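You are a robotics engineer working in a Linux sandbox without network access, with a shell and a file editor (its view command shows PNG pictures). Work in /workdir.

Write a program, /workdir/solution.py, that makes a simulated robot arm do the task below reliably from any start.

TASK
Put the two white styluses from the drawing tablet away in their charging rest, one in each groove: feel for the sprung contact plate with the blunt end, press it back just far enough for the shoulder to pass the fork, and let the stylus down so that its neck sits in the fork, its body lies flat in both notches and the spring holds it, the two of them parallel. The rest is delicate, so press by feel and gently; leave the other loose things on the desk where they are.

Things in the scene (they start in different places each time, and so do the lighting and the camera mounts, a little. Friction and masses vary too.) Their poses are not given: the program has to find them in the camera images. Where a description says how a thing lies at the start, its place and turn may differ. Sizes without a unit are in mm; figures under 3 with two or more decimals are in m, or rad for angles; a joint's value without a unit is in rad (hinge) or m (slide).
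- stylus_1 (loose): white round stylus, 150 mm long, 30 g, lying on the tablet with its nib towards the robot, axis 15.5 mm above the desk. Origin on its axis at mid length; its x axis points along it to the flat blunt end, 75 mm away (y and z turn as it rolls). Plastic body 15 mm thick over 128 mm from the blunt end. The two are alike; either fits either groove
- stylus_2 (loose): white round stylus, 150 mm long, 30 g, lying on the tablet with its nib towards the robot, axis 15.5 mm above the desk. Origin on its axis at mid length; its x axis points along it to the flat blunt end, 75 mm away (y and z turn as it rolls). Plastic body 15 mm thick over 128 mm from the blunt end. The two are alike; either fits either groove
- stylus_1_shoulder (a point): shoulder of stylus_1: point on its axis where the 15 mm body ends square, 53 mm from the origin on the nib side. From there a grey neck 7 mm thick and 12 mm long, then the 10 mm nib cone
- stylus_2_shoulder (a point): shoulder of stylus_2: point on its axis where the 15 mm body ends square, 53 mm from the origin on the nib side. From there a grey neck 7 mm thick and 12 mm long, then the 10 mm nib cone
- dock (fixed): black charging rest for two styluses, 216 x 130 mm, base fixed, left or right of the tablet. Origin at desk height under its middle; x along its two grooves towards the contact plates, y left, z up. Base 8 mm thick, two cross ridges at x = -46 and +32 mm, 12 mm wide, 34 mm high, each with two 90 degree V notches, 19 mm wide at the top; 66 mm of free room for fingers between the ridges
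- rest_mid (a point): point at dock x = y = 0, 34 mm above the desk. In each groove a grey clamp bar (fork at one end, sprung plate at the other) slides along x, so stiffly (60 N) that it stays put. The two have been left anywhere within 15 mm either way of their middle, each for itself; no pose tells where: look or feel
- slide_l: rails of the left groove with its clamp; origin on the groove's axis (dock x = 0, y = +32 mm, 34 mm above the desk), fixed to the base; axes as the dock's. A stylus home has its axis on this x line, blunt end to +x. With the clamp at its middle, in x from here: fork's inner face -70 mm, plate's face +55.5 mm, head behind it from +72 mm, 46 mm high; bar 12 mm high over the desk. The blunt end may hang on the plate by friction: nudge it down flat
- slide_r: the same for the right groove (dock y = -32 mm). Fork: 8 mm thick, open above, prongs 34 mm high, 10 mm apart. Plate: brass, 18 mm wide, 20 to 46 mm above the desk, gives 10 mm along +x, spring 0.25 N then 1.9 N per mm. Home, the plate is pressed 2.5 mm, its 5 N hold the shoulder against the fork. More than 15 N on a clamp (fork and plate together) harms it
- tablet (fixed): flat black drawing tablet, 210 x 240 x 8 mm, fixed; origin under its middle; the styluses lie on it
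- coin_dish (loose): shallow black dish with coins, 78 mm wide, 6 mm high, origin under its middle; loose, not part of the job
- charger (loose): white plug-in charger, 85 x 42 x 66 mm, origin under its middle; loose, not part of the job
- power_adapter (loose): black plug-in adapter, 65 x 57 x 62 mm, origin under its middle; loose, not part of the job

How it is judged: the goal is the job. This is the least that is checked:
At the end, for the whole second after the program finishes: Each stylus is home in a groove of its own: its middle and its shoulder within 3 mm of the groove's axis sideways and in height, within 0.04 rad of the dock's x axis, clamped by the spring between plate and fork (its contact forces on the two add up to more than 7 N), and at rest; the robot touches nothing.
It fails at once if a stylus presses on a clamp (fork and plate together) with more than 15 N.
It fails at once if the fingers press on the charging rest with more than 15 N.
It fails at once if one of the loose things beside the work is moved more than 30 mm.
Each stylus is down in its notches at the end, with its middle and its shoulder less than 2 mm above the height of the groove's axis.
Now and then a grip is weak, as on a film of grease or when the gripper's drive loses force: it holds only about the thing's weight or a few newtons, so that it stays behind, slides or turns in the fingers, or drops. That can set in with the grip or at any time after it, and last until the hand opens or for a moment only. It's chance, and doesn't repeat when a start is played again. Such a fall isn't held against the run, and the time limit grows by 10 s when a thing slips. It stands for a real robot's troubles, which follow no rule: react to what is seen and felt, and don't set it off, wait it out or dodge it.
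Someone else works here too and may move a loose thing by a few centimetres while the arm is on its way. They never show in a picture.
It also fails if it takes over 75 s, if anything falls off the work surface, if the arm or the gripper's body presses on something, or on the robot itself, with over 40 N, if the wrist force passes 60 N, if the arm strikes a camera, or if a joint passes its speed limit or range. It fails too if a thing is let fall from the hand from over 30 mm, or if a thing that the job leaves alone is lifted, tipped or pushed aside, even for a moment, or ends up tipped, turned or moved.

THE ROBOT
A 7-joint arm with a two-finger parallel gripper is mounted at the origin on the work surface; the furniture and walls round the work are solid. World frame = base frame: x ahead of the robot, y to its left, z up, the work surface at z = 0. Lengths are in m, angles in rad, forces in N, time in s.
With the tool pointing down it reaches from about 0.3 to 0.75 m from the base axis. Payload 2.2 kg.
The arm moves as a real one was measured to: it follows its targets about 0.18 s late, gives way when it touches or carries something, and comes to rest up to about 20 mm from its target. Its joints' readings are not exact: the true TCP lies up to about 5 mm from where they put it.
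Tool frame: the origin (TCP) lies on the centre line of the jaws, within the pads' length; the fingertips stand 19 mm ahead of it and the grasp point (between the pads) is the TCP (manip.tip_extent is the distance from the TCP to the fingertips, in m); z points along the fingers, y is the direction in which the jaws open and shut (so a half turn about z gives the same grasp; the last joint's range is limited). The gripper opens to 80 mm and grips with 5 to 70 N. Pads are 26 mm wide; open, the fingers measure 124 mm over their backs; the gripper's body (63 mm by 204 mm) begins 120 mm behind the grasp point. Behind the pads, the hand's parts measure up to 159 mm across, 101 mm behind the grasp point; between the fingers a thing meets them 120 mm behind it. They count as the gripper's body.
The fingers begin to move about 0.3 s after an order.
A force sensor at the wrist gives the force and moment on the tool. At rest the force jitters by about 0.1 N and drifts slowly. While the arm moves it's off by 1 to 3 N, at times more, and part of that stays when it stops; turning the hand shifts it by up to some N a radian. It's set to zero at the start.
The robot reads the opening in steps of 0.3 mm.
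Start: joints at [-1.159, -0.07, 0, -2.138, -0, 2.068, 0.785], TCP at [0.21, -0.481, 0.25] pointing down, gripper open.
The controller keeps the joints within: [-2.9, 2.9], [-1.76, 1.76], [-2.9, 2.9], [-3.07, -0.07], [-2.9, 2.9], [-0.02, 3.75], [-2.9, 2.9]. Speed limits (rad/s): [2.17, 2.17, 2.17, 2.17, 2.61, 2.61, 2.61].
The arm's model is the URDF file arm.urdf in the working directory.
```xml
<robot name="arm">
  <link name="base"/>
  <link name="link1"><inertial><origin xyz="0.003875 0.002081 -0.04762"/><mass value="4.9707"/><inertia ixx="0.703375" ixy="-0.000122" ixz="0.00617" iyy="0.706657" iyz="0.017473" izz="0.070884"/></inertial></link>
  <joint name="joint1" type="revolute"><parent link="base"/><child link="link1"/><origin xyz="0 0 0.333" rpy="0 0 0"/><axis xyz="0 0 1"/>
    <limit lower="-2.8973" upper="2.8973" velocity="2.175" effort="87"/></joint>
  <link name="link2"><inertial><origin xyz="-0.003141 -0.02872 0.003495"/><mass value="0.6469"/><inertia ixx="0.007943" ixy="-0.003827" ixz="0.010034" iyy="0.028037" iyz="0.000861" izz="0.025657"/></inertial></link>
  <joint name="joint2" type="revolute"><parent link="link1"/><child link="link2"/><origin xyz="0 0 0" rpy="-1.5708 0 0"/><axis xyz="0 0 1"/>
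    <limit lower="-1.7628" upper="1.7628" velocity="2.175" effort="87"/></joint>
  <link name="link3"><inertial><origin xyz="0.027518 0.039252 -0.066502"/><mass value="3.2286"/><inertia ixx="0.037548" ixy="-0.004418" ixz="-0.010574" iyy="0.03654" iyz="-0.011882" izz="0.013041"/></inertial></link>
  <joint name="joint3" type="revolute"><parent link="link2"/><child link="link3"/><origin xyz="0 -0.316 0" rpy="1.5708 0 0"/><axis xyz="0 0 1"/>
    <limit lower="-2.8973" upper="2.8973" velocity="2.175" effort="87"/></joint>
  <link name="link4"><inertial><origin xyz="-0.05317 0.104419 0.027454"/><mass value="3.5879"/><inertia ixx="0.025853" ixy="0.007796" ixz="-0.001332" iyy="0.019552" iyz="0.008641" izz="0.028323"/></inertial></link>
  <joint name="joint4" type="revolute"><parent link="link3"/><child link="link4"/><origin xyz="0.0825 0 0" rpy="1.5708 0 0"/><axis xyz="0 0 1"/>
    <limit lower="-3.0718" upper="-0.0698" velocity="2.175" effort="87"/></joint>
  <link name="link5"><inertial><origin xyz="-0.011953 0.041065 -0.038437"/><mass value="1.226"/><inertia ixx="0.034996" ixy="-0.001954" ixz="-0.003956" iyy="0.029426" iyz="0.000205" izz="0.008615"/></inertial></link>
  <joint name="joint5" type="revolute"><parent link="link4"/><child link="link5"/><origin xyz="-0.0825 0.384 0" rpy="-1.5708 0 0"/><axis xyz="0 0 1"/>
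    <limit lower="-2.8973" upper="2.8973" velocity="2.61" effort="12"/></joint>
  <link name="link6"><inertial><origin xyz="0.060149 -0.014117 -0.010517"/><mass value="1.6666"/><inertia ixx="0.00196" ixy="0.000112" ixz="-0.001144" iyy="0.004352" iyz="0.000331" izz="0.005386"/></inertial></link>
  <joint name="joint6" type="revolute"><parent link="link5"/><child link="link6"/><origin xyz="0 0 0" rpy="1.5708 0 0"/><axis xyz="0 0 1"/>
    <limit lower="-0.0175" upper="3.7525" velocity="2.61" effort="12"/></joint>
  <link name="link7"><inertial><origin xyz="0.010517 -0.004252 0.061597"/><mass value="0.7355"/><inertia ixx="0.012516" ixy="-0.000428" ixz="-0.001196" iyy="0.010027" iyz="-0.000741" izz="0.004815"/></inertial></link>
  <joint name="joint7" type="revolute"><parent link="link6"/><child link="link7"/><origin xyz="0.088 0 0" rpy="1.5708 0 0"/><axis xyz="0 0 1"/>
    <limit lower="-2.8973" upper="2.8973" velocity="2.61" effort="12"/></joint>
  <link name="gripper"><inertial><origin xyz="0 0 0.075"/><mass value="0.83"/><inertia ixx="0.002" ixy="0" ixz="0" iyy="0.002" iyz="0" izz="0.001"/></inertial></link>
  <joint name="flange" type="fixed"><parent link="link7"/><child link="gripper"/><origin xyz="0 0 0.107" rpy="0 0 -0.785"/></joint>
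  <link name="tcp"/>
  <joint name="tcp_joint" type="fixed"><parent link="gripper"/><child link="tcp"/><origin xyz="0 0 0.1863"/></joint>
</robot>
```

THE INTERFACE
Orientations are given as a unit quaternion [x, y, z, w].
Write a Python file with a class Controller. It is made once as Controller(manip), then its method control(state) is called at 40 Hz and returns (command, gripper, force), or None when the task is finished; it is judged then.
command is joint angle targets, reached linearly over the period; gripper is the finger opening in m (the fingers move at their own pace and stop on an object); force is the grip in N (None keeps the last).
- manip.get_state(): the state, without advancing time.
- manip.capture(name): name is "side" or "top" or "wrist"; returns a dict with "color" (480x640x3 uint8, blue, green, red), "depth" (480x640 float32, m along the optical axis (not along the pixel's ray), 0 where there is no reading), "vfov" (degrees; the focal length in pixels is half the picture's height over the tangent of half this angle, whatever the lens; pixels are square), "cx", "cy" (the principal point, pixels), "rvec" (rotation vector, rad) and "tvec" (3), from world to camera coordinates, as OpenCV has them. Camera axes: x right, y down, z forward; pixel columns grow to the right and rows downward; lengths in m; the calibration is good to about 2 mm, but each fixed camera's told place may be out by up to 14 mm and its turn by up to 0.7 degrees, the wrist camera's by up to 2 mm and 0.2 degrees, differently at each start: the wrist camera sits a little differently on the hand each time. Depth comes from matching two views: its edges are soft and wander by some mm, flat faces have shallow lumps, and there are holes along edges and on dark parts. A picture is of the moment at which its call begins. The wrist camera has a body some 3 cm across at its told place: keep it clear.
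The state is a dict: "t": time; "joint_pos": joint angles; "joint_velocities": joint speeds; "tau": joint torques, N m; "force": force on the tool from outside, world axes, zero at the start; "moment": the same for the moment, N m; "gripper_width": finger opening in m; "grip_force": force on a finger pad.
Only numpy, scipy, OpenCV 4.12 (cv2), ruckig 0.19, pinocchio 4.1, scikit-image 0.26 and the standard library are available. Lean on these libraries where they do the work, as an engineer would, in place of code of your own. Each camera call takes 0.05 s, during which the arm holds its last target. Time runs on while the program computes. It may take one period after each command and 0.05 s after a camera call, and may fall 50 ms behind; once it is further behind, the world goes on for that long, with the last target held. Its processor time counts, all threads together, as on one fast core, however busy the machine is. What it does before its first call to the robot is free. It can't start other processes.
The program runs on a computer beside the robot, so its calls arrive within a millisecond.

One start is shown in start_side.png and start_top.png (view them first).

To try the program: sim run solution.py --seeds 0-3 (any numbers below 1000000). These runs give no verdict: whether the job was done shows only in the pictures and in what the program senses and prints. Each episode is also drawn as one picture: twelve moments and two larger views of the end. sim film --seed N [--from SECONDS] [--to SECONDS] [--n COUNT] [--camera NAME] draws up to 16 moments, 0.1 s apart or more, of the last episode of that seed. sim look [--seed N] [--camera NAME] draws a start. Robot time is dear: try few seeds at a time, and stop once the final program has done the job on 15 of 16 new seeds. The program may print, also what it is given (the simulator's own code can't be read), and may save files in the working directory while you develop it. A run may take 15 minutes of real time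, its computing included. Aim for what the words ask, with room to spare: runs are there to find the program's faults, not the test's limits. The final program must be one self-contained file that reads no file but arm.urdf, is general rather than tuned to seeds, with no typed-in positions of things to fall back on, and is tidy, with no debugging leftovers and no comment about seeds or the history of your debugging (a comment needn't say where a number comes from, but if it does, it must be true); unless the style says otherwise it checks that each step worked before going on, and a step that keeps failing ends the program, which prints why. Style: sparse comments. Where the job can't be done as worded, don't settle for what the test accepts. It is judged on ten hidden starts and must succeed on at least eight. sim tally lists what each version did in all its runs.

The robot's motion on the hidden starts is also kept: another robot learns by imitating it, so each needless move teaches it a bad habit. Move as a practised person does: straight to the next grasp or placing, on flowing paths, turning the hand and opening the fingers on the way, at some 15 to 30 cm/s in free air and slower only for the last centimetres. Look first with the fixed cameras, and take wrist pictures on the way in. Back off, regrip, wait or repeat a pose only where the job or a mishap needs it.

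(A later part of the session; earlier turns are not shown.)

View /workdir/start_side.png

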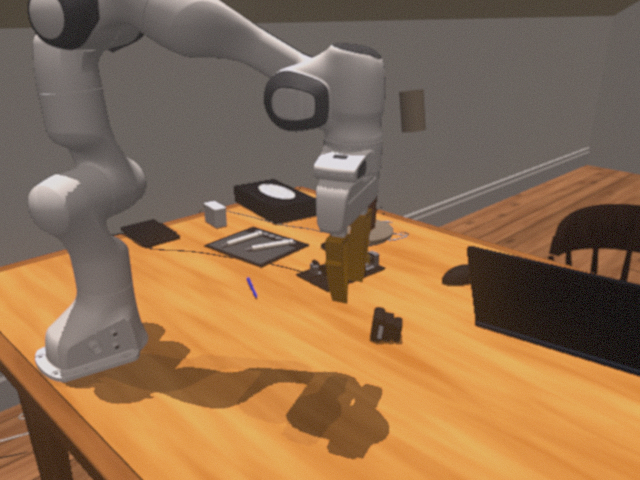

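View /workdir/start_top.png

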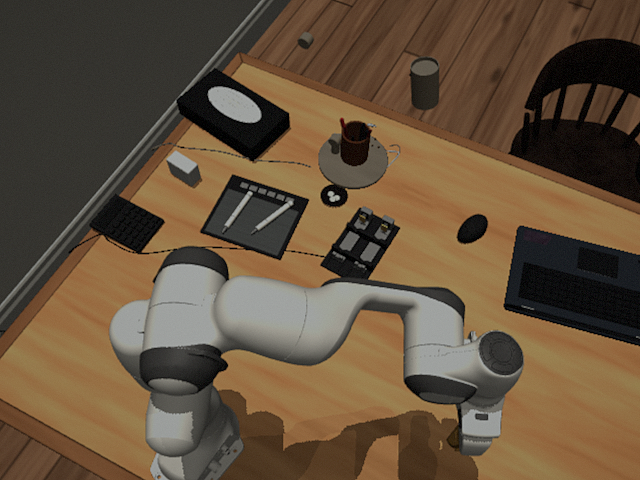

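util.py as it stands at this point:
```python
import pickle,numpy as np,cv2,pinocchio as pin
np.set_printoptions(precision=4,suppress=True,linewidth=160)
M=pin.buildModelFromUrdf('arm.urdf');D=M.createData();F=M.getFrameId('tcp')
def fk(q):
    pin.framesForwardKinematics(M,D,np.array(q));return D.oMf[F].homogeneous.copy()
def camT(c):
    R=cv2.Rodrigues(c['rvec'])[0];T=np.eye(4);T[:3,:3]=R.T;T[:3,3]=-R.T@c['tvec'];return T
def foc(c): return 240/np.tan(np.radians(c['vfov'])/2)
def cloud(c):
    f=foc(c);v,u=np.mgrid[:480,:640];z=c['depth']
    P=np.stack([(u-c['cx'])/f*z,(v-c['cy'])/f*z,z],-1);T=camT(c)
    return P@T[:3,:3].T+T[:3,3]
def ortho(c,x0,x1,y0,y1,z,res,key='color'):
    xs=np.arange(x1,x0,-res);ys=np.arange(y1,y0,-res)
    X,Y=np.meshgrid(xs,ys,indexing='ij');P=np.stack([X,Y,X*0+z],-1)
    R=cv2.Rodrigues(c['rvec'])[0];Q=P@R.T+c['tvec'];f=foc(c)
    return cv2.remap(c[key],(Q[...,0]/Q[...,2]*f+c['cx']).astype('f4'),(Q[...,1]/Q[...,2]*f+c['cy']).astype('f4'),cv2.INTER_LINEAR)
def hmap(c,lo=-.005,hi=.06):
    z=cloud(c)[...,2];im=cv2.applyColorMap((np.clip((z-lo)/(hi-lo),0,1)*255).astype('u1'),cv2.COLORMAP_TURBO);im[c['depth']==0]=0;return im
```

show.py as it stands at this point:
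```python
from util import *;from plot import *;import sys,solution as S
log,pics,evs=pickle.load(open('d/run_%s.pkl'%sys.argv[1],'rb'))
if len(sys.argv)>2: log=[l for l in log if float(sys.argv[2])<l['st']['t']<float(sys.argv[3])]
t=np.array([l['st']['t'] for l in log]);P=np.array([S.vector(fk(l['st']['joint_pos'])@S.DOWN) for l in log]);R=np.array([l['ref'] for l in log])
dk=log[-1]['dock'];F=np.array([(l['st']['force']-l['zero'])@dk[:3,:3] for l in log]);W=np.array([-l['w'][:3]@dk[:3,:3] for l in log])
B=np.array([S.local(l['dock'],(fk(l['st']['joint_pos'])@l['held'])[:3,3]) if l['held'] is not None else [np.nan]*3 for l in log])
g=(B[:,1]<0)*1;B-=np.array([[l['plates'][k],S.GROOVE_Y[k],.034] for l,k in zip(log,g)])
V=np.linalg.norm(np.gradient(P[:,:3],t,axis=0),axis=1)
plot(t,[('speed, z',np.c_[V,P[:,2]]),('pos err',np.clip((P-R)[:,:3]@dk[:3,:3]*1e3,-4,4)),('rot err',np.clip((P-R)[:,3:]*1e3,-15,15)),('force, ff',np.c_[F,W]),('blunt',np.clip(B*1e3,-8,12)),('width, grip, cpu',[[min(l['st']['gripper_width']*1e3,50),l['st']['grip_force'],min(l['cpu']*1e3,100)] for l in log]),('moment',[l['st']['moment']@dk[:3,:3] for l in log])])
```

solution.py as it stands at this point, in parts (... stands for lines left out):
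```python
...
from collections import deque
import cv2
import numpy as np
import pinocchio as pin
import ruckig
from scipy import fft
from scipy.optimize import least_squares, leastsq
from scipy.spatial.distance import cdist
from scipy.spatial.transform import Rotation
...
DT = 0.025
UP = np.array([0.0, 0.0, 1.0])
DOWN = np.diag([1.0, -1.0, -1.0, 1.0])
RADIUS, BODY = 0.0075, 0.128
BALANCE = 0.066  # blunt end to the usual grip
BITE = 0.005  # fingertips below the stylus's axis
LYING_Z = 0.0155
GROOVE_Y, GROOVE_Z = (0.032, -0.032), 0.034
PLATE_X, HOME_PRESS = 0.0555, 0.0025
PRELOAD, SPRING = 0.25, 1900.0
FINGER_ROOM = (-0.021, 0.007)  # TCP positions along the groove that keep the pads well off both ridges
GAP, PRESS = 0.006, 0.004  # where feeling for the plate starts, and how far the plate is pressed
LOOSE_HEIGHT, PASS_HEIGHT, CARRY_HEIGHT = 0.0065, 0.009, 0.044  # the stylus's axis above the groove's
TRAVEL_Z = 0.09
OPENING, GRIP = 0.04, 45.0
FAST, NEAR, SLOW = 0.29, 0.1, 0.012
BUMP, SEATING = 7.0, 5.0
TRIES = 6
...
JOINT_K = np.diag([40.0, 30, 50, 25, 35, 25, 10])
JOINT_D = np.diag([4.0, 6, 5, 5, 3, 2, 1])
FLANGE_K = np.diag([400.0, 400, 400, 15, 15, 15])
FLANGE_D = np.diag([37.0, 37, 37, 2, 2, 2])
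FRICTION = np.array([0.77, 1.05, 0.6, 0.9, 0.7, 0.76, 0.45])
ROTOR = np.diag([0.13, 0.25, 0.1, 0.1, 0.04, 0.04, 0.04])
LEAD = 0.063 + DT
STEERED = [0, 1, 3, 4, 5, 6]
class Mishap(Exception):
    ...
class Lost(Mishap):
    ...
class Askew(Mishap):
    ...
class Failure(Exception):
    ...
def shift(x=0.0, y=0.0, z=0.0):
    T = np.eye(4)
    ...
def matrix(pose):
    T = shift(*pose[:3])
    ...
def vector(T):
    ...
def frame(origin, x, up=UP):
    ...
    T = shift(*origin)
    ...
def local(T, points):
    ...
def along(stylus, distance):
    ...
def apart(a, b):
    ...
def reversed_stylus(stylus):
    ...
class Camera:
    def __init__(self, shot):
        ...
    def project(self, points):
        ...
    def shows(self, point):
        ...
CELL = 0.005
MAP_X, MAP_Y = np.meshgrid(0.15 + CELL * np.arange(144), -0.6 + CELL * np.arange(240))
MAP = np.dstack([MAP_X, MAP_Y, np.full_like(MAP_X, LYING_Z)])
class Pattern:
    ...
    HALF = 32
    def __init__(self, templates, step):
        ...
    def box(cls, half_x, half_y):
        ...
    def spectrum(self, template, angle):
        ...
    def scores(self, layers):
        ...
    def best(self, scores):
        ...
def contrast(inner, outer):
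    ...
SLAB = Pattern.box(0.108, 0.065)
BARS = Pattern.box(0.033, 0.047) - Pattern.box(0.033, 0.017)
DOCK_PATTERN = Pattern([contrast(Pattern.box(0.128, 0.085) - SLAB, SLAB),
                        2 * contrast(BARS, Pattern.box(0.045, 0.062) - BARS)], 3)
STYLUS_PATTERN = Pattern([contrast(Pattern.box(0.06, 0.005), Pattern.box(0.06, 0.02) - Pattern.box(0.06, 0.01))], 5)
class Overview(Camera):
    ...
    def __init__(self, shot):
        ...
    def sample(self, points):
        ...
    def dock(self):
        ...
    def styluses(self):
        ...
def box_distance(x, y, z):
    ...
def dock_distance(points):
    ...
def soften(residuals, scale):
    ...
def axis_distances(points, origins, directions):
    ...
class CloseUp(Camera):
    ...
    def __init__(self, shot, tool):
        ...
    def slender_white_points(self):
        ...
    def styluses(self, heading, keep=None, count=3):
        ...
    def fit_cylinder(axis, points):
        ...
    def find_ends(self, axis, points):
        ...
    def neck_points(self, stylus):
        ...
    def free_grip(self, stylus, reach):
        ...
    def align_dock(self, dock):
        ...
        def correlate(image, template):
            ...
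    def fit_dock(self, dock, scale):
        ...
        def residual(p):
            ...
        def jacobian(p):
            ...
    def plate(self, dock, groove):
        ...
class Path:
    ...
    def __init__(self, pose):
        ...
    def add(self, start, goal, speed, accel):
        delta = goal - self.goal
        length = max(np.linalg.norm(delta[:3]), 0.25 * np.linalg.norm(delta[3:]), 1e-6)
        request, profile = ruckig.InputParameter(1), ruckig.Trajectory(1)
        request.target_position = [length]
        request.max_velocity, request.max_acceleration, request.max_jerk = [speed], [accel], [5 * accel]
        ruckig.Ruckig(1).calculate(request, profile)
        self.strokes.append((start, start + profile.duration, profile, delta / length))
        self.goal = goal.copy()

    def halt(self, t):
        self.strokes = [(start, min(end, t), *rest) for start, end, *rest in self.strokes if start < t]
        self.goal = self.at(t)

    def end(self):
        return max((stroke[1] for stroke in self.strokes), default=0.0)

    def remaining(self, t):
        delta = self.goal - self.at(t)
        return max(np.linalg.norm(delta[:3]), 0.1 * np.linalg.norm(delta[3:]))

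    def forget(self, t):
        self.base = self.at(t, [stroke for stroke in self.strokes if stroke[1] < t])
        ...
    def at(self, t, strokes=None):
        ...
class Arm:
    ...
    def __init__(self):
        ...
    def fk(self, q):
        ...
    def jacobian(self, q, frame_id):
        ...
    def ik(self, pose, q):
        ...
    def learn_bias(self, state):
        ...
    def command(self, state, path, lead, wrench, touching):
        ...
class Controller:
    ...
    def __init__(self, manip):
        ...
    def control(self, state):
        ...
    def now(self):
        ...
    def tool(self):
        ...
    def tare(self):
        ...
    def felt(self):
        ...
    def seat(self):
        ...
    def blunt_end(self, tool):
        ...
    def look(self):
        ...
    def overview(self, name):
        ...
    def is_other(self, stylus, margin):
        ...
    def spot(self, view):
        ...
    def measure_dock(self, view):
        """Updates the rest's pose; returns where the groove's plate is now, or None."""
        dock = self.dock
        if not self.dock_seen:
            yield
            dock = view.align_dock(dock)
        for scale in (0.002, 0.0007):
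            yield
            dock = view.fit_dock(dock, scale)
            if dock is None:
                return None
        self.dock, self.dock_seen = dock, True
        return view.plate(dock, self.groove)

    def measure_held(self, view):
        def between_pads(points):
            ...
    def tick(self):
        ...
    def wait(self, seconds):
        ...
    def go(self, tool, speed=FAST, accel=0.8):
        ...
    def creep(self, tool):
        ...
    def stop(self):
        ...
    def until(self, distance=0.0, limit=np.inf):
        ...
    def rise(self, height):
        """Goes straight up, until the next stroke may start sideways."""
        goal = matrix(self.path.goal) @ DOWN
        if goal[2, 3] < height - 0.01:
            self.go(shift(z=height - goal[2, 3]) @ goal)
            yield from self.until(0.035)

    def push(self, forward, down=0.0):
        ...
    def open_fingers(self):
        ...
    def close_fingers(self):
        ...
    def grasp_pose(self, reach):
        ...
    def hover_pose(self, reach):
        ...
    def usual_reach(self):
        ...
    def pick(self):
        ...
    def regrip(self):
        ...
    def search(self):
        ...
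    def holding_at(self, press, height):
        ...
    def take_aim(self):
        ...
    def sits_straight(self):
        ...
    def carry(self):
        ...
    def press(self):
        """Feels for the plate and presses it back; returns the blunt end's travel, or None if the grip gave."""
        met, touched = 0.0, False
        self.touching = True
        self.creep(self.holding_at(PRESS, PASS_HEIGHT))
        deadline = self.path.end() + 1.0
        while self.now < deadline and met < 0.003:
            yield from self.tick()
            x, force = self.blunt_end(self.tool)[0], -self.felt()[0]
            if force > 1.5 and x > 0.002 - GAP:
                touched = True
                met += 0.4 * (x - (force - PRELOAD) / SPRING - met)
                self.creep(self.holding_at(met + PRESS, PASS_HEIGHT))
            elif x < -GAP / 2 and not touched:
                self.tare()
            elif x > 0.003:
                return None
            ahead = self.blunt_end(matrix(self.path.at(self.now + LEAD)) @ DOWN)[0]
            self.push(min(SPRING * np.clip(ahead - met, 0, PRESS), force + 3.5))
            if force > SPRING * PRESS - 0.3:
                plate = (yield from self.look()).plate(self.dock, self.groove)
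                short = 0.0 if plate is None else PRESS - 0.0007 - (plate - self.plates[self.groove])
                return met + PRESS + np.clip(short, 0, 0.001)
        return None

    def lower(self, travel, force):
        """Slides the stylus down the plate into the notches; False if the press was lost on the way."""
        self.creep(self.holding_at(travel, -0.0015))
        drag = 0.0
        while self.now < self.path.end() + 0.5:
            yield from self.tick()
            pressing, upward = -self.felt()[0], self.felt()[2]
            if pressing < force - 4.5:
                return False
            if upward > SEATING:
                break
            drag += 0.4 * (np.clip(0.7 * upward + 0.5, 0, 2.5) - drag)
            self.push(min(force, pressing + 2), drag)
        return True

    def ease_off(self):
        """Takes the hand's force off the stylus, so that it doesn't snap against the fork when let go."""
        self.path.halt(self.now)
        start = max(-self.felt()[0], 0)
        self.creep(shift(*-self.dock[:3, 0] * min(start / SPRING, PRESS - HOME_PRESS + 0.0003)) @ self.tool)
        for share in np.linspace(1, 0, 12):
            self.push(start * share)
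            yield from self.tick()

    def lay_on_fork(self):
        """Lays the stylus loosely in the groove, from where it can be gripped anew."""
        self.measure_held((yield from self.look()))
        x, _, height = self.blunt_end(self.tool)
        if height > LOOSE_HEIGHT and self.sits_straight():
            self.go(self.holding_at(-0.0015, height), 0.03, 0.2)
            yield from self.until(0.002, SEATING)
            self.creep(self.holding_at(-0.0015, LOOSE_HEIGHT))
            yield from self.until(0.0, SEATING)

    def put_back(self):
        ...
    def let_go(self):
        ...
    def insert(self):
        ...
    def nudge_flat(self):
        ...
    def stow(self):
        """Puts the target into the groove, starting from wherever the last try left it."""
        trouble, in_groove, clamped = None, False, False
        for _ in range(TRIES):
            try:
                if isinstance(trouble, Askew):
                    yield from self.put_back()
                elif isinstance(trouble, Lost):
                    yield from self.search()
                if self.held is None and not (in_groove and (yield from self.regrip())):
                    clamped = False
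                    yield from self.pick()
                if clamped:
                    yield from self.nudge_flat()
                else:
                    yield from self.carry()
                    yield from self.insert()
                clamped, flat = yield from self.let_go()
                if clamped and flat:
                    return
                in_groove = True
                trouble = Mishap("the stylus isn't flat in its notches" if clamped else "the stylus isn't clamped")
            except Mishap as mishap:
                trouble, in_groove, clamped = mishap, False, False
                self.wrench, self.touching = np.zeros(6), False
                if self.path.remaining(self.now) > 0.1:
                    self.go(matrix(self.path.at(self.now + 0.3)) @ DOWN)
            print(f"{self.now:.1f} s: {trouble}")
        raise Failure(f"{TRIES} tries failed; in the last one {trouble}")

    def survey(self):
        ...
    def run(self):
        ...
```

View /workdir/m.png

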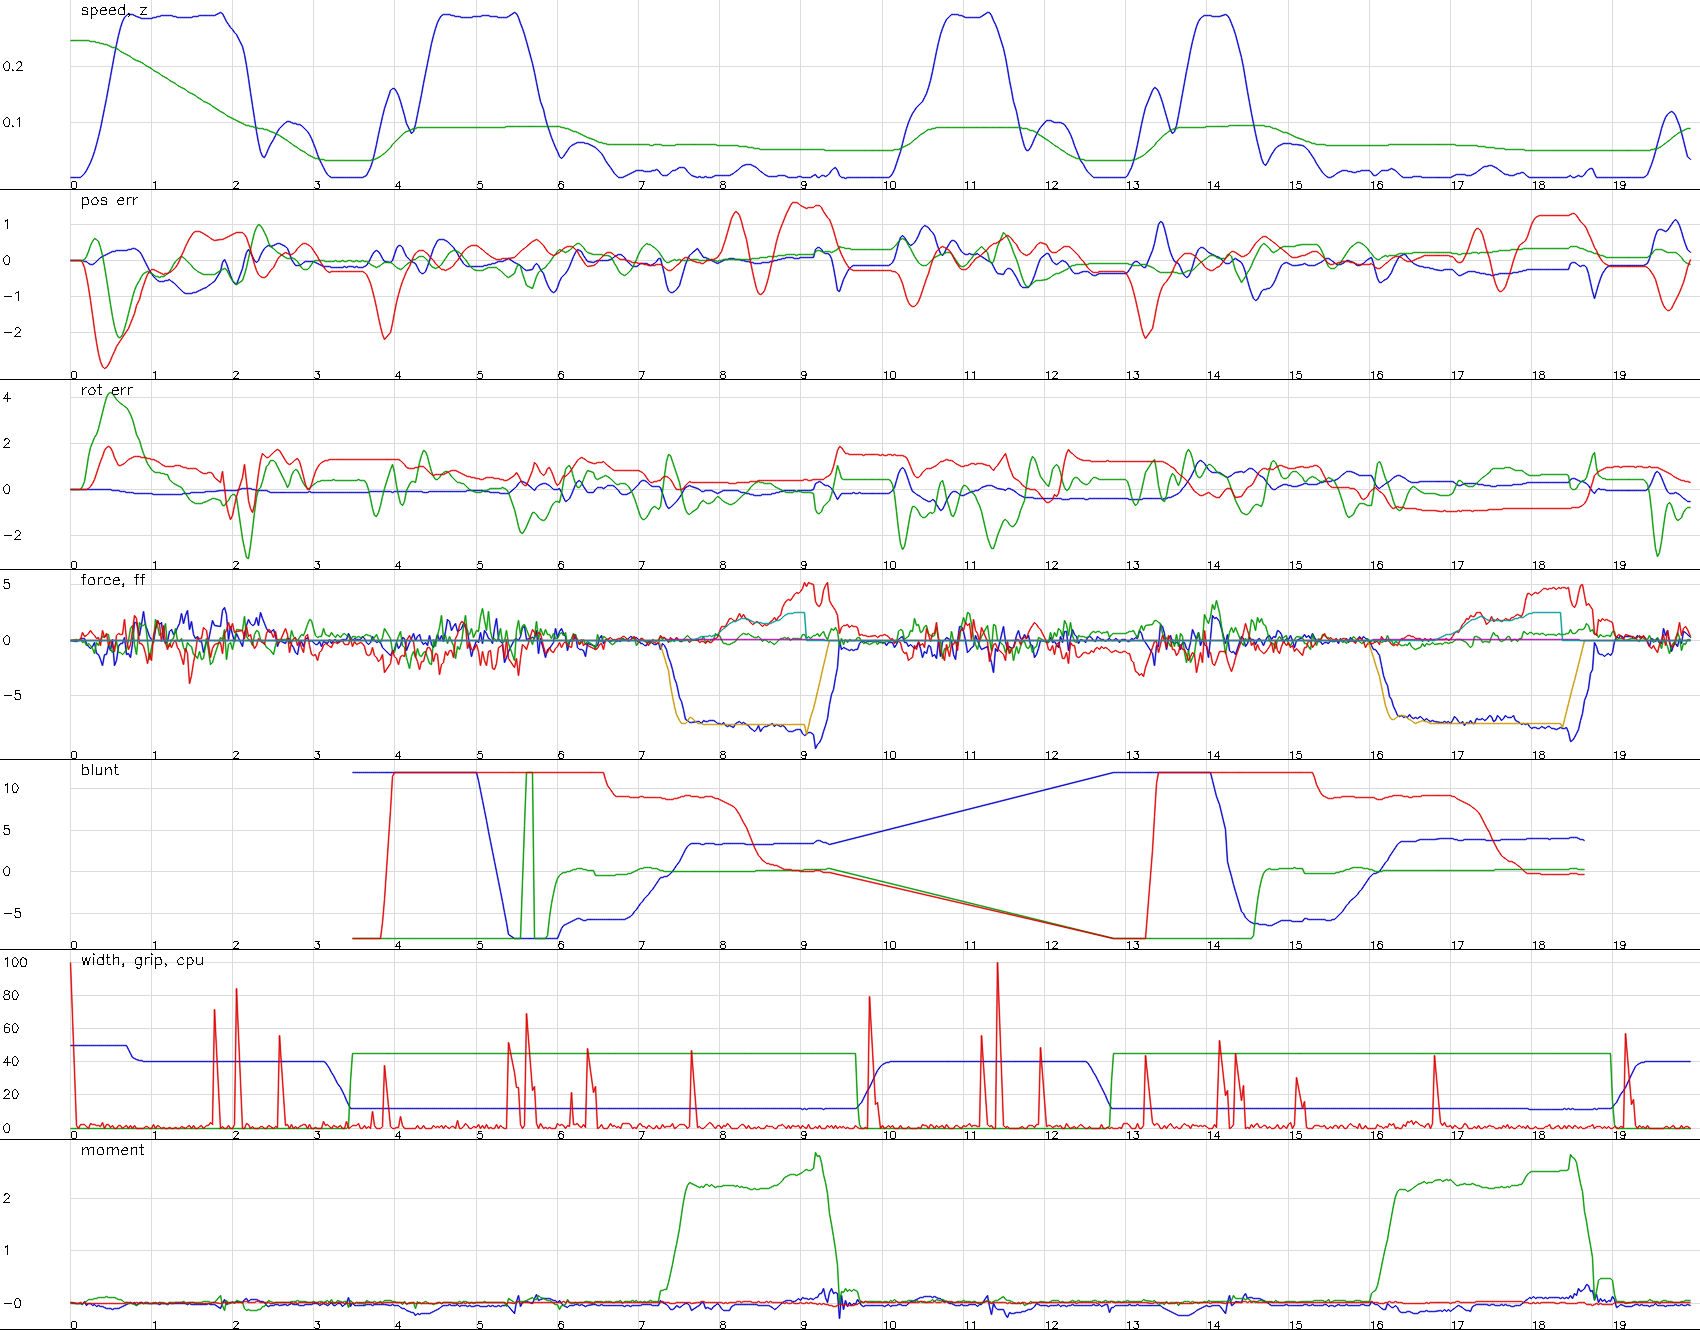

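```bash
cd /workdir; python -c "
from util import *
for r in (2,4):
  log,pics,evs=pickle.load(open('d/run_%d.pkl'%r,'rb'))
  v=np.array([l['st']['joint_velocities'] for l in log]);i,j=np.unravel_index(abs(v).argmax(),v.shape);print(log[i]['st']['t'],j,v[i])
  print([round(c['st']['t'],2) for c in pics])
"; python show.py 2 0 4; cp m.png m2.png;  python show.py 3 15 20
```

View /workdir/m.png

```text
14.325 6 [ 0.5456 -0.0823  0.0069 -0.0846 -0.0046  0.0133  1.5126]
[0.0, 1.73, 1.98, 2.48, 3.77, 5.17, 5.45, 6.17, 7.78, 10.12, 11.43, 11.6, 12.1, 13.4, 14.25, 14.45, 15.2, 16.45, 18.8]
17.025 6 [ 0.5479  0.1384  0.0092  0.2182 -0.0138 -0.0705  1.5147]
[0.0, 1.68, 1.88, 2.4, 3.7, 4.12, 4.35, 4.42, 4.5, 5.03, 6.33, 7.83, 8.07, 8.8, 10.4, 12.47, 13.85, 14.07, 14.18, 14.7, 16.0, 16.95, 17.12, 17.85, 19.12, 21.5]
```

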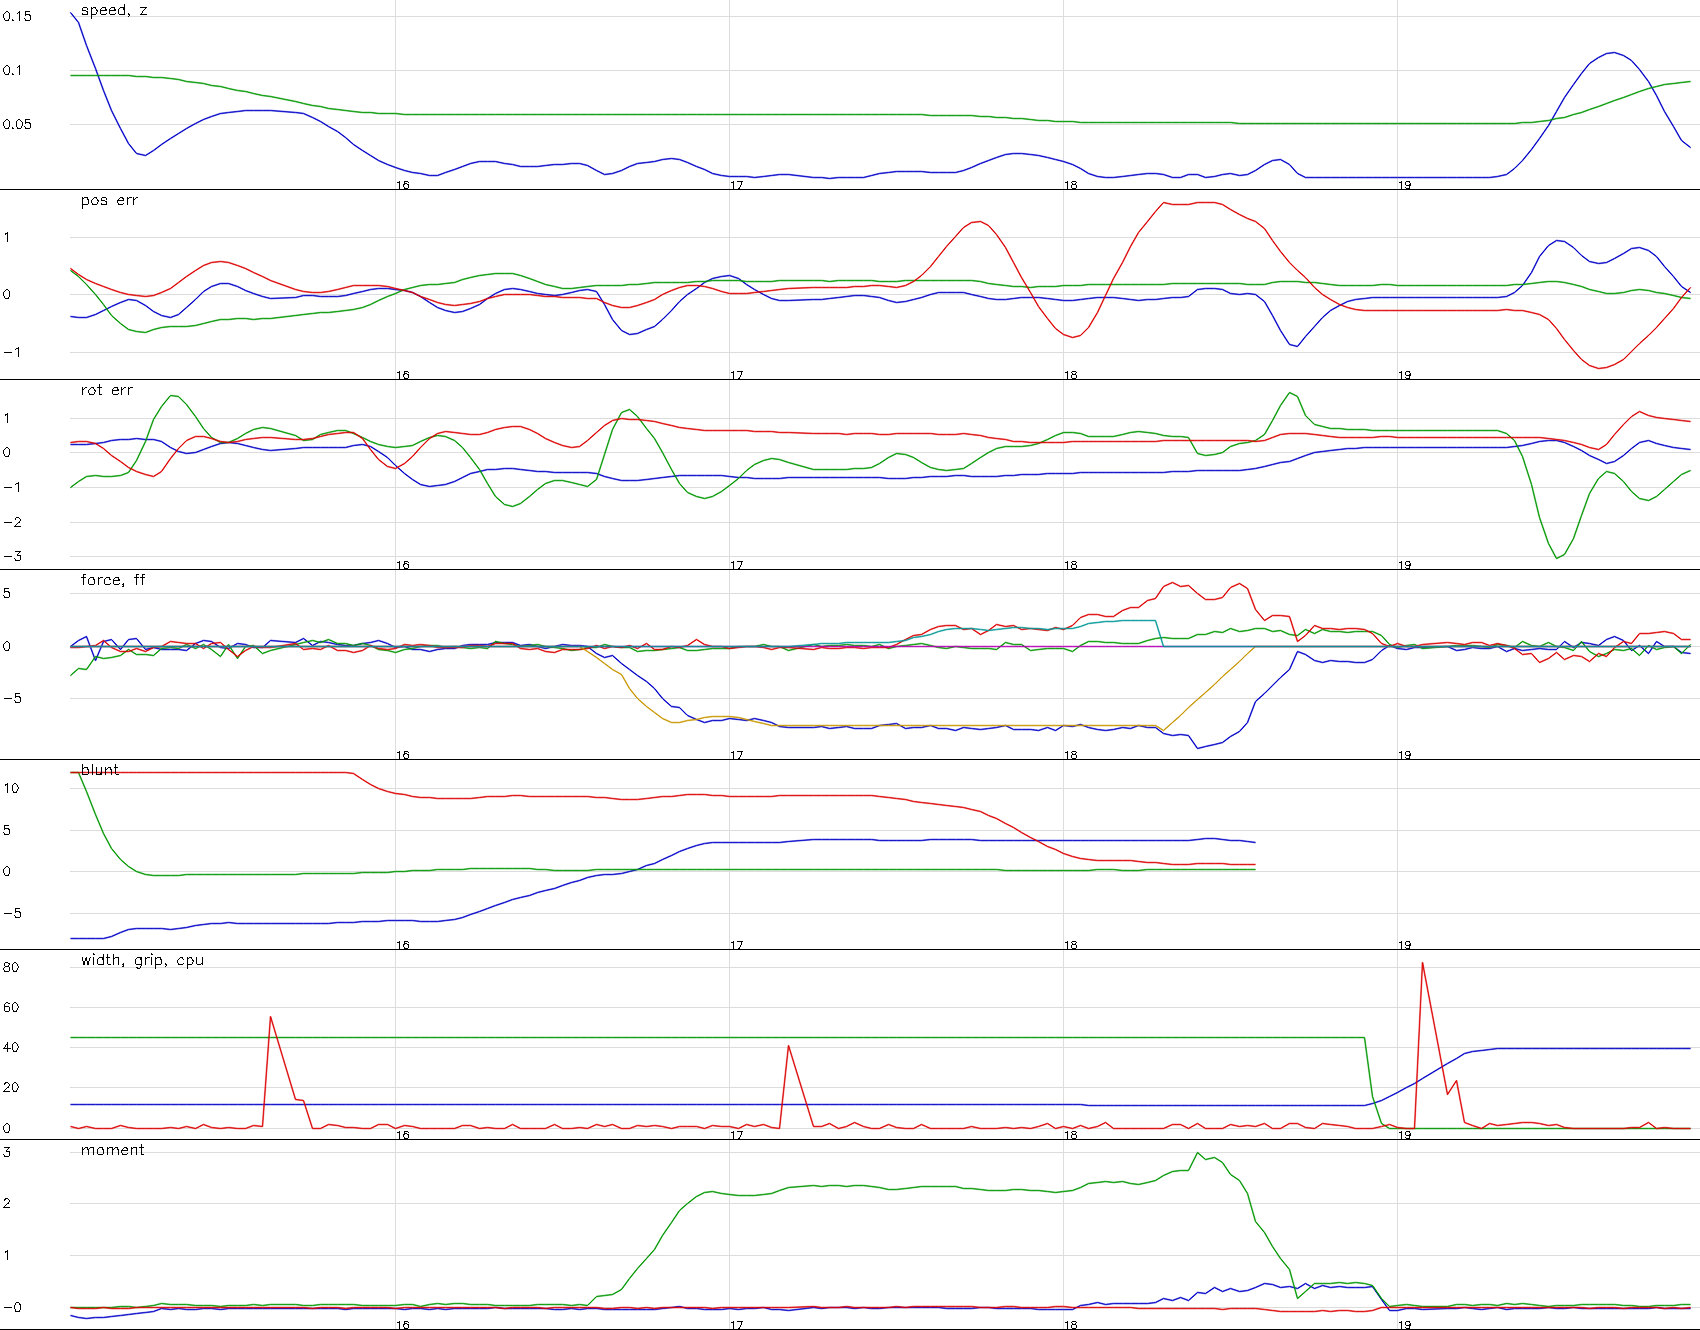

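```bash
cd /workdir; python - <<'E'
s=open('solution.py').read()
def rep(a,b):
    global s
    assert s.count(a)==1,a
    s=s.replace(a,b)
rep('''                plate = (yield from self.look()).plate(self.dock, self.groove)
                short = 0.0 if plate is None else PRESS - 0.0007 - (plate - self.plates[self.groove])
                return met + PRESS + np.clip(short, 0, 0.001)
        return None
''','''                return (yield from self.confirm_press())
        return None

    def confirm_press(self):
        """Checks in a picture that the shoulder will pass the fork, and takes a last aim."""
        view = yield from self.look()
        if not (self.measure_held(view) and self.sits_straight()):
            return None
        plate = yield from self.measure_dock(view)
        short = 0.0 if plate is None else PRESS - 0.0007 - (plate - self.plates[self.groove])
        return self.blunt_end(self.path.goal_tool())[0] + max(short, 0) if short < 0.0015 else None
''')
a=s.index('        self.creep(self.holding_at(travel, -0.0015))');b=s.index('    def lay_on_fork')
s=s[:a]+'''        self.creep(self.holding_at(travel, -0.0015))
        deadline, yielded = self.path.end() + 0.5, 0.0
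        while self.now < deadline:
            yield from self.tick()
            pressing, sideways, upward = self.felt() * [-1, 1, 1]
            if pressing < force - 4.5:
                return False
            if upward > SEATING + (abs(sideways) > 1):
                break
            step = 0.004 * DT * (sideways - np.clip(sideways, -0.5, 0.5))
            if upward > 2.5 and abs(yielded + step) < 0.0015:  # let the notches centre the stylus
                yielded += step
                self.path.base[:3] += step * self.dock[:3, 1]
                self.path.goal[:3] += step * self.dock[:3, 1]
            self.push(min(force, pressing + 2), np.clip(0.5 * upward + 0.8, 0, 2.5))
        return True

    def ease_off(self):
        """Takes the hand's force off the stylus, so that it doesn't snap against the fork when let go."""
        self.path.halt(self.now)
        back = np.clip(-self.felt()[0] / SPRING, 0, PRESS - HOME_PRESS)
        self.go(shift(*-back * self.dock[:3, 0]) @ self.tool, SLOW, 0.3)
        wrench = self.wrench
        for share in np.linspace(0.9, 0, 10):
            self.wrench = share * wrench
            yield from self.tick()

'''+s[b:]
rep('''    def remaining(self, t):''','''    def goal_tool(self):
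        return matrix(self.goal) @ DOWN

    def tool_at(self, t):
        return matrix(self.at(t)) @ DOWN

    def deflect(self, step):
        self.base[:3] += step
        self.goal[:3] += step

    def remaining(self, t):''')
rep('''                self.path.base[:3] += step * self.dock[:3, 1]
                self.path.goal[:3] += step * self.dock[:3, 1]
''','''                self.path.deflect(step * self.dock[:3, 1])
''')
rep('goal = matrix(self.path.goal) @ DOWN','goal = self.path.goal_tool()')
rep('matrix(self.path.at(self.now + LEAD)) @ DOWN','self.path.tool_at(self.now + LEAD)')
rep('matrix(self.path.at(self.now + 0.3)) @ DOWN','self.path.tool_at(self.now + 0.3)')
rep('0.25 * np.linalg.norm(delta[3:])','0.3 * np.linalg.norm(delta[3:])')
rep('''        self.dock, self.dock_seen = dock, True
        return view.plate(dock, self.groove)''','''        if self.dock_seen:  # the turn is the noisiest part of a fit, so it is averaged, about the part in view
            change = vector(np.linalg.inv(dock) @ self.dock)
            dock = dock @ shift(0.02) @ matrix(np.r_[0, 0, 0, 0, 0, change[5] / 2]) @ shift(-0.02)
        self.dock, self.dock_seen = dock, True
        return view.plate(dock, self.groove)''')
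open('solution.py','w').write(s)
E
cat > inject.py <<'E'

_D=Controller
class Controller(_D):
    """test harness: provokes one mishap per stylus"""
    def __init__(s,m):
        super().__init__(m);s.done=set();s.until_t=-1;s.weak=None;s.phase=''
    def ev(s,x):
        super().ev(x)
        if x in('pick','carry','press','search','regrip'):s.phase=x
    def mode(s):
        k=len(s.filled);return None if k in s.done or k>1 else MODES[k]
    def fire(s):
        s.ev('INJECT %s'%(s.mode(),));s.done.add(len(s.filled))
    def grasp_pose(s,reach):
        T=super().grasp_pose(reach);m=s.mode()
        if m and m[0]=='pitch':T=shift(z=.002)@T@shift(z=.014)@matrix(np.r_[0,0,0,0,m[1],0])@shift(z=-.014)
        if m and m[0]=='slid':T=T@shift(m[1])
        return T
    def holding_at(s,p,h):
        m=s.mode()
        if m and m[0]=='hang' and h<0:
            s.fire();return super().holding_at(p,m[1])@matrix(np.r_[0,0,0,0,m[2],0])
        return super().holding_at(p,h)
    def control(s,st):
        r=super().control(st)
        if r is None:return
        m=s.mode();q,o,g=r
        if m and s.held is not None:
            b=s.blunt_end(s.tool)
            if m[0] in('pitch','slid'):s.fire()
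            if m[0]=='drop' and abs(b[1])<m[1] and s.phase=='carry':s.fire();s.until_t=s.now+.35
            if m[0]=='weak' and s.phase=='press' and b[2]<m[1] and b[0]>m[3]:s.fire();s.weak=m[2]
        if s.weak is not None:
            if o>0:s.weak=None
            else:o,g=s.weak,5
        if s.now<s.until_t:o=max(o,.022)
        return q,o,g
E
cat > ri.sh <<'E'
(cat solution.py devtail.py; echo "MODES=$2"; cat inject.py) > dev.py; sim run dev.py --seeds $1 | grep -v '  aim'
E
sh ri.sh 6 "[('drop',.25),('drop',.12)]"; sh ri.sh 7 "[('weak',.02,.0147,-.006),('hang',.003,.0)]"; sh ri.sh 8 "[('pitch',.3),('slid',.02)]"
```

```text
seed 6: ran (15.2 s)
  peaks (forces smoothed over 0.04 s; joint_speed as a share of its limit): {'wrist_N': 11.64, 'joint_speed': 0.28}
  printed:
    4.5 s: the stylus slipped out of the fingers
    8.3 s: the stylus slipped out of the fingers
    10.3 s: the fingers met something on their way down
    11.6 s: the fingers met something on their way down
    12.7 s: the fingers met something on their way down
    13.9 s: the fingers met something on their way down
    Giving up: 6 tries failed; in the last one the fingers met something on their way down
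    d/run_5.pkl
    0.05 pick
    4.00 carry
    4.47 carry MISHAP the stylus slipped out of the fingers
    4.47 search
    5.08 pick
    6.58 carry
    7.40 INJECT ('drop', 0.25)
    8.28 carry MISHAP the stylus slipped out of the fingers
    8.28 search
    8.95 pick
    10.32 pick MISHAP the fingers met something on their way down
    10.32 pick
    11.55 pick MISHAP the fingers met something on their way down
    11.55 pick
    12.72 pick MISHAP the fingers met something on their way down
    12.72 pick
    13.90 pick MISHAP the fingers met something on their way down
seed 6 drawn, picture: /workdir/pics/film_16_6.png
1 run
seed 7: ran (30.07 s, 0.22 s of it while the program computed)
  peaks (forces smoothed over 0.04 s; joint_speed as a share of its limit): {'wrist_N': 8.9, 'joint_speed': 0.44}
  printed:
    8.4 s: the stylus isn't clamped
    25.1 s: the stylus isn't flat in its notches
    d/run_6.pkl
    0.05 pick
    3.92 carry
    6.62 press
    6.62 INJECT ('weak', 0.02, 0.0147, -0.006)
    7.55   press -> None F [-1.  -0.3 -0.3] blunt [ 3.  -0.4  9.7]
    7.80   ease_off -> None F [ 0.9  0.4 -0.2] blunt [5.1 0.3 9.7]
    7.80 lay_on_fork
    8.43   INSPECT [False, False] blunt [-5.  -0.3 -1.7] shoulder [-132.8   -0.4    5.5] plate -0.0
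    8.43 regrip
    9.85 carry
    10.40 press
    12.62   press -> 0.0033948085037730077 F [-7.1  0.2  0.2] blunt [ 3.1 -0.3  8.6]
    14.43   lower -> True F [-7.7  0.4  4.5] blunt [ 3.5  0.3 -0.4]
    14.68   ease_off -> None F [-4.5  0.6  3.4] blunt [ 2.6  0.2 -0.5]
    15.28   INSPECT [True, True] blunt [ 1.8  0.1 -0. ] shoulder [-126.2   -0.5   -0.5] plate 2.2
    15.28 pick
    18.49 carry
    21.37 press
    22.87   press -> 0.003716993381851582 F [-7.4  1.1  0.4] blunt [ 3.5 -0.1  8.7]
    22.87 INJECT ('hang', 0.003, 0.0)
    24.29   lower -> True F [-7.7  0.2  1.5] blunt [ 3.6 -0.1  2.7]
    24.54   ease_off -> None F [-3.2  0.1  0.7] blunt [1.7 0.3 1.6]
    25.14   INSPECT [True, False] blunt [1.8 0.  3.2] shoulder [-126.2   -0.4    0.6] plate 2.1
    25.14 regrip
    26.12 nudge_flat
    27.09   lower -> True F [-2.1  0.8  5. ] blunt [ 2.1 -0.   0.3]
    27.34   ease_off -> None F [-1.4  0.6  3.2] blunt [ 2.  -0.   0.4]
    27.94   INSPECT [True, True] blunt [1.3 0.2 0.1] shoulder [-126.7   -0.5    0.4] plate 2.0
seed 7 drawn, picture: /workdir/pics/film_17_7.png
1 run
seed 8: ran (25.96 s, 0.08 s of it while the program computed)
  peaks (forces smoothed over 0.04 s; joint_speed as a share of its limit): {'wrist_N': 9.99, 'joint_speed': 0.39}
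  printed:
    3.8 s: the stylus has turned in the fingers
    d/run_7.pkl
    0.05 pick
    3.35 carry
    3.35 INJECT ('pitch', 0.3)
    3.80 carry MISHAP the stylus has turned in the fingers
    3.80 put_back
    5.95 pick
    7.83 carry
    10.82 press
    12.25   press -> 0.0032514216725299454 F [-7.3 -0.7  0.2] blunt [ 3.1 -0.2  8.9]
    13.45   lower -> True F [-8.5  0.1  5.1] blunt [ 3.3  0.2 -0. ]
    13.70   ease_off -> None F [-4.5  0.5  2.9] blunt [ 2.4  0.5 -0.3]
    14.30   INSPECT [True, True] blunt [ 1.2  0.1 -0.1] shoulder [-126.8    0.3   -0.3] plate 2.3
    14.30 pick
    17.10 carry
    17.10 INJECT ('slid', 0.02)
    19.88 press
    21.20   press -> 0.0031962256081967846 F [-7.2 -0.1  0.2] blunt [ 3.  -0.2  8.8]
    23.00   lower -> True F [-8.2 -0.3  4.8] blunt [ 3.3  0.1 -0.3]
    23.25   ease_off -> None F [-4.3  0.3  3.3] blunt [ 2.5 -0.  -0.4]
    23.85   INSPECT [True, True] blunt [0.5 0.1 0.1] shoulder [-127.5   -0.6   -0.6] plate 2.4
seed 8 drawn, picture: /workdir/pics/film_18_8.png
1 run
```

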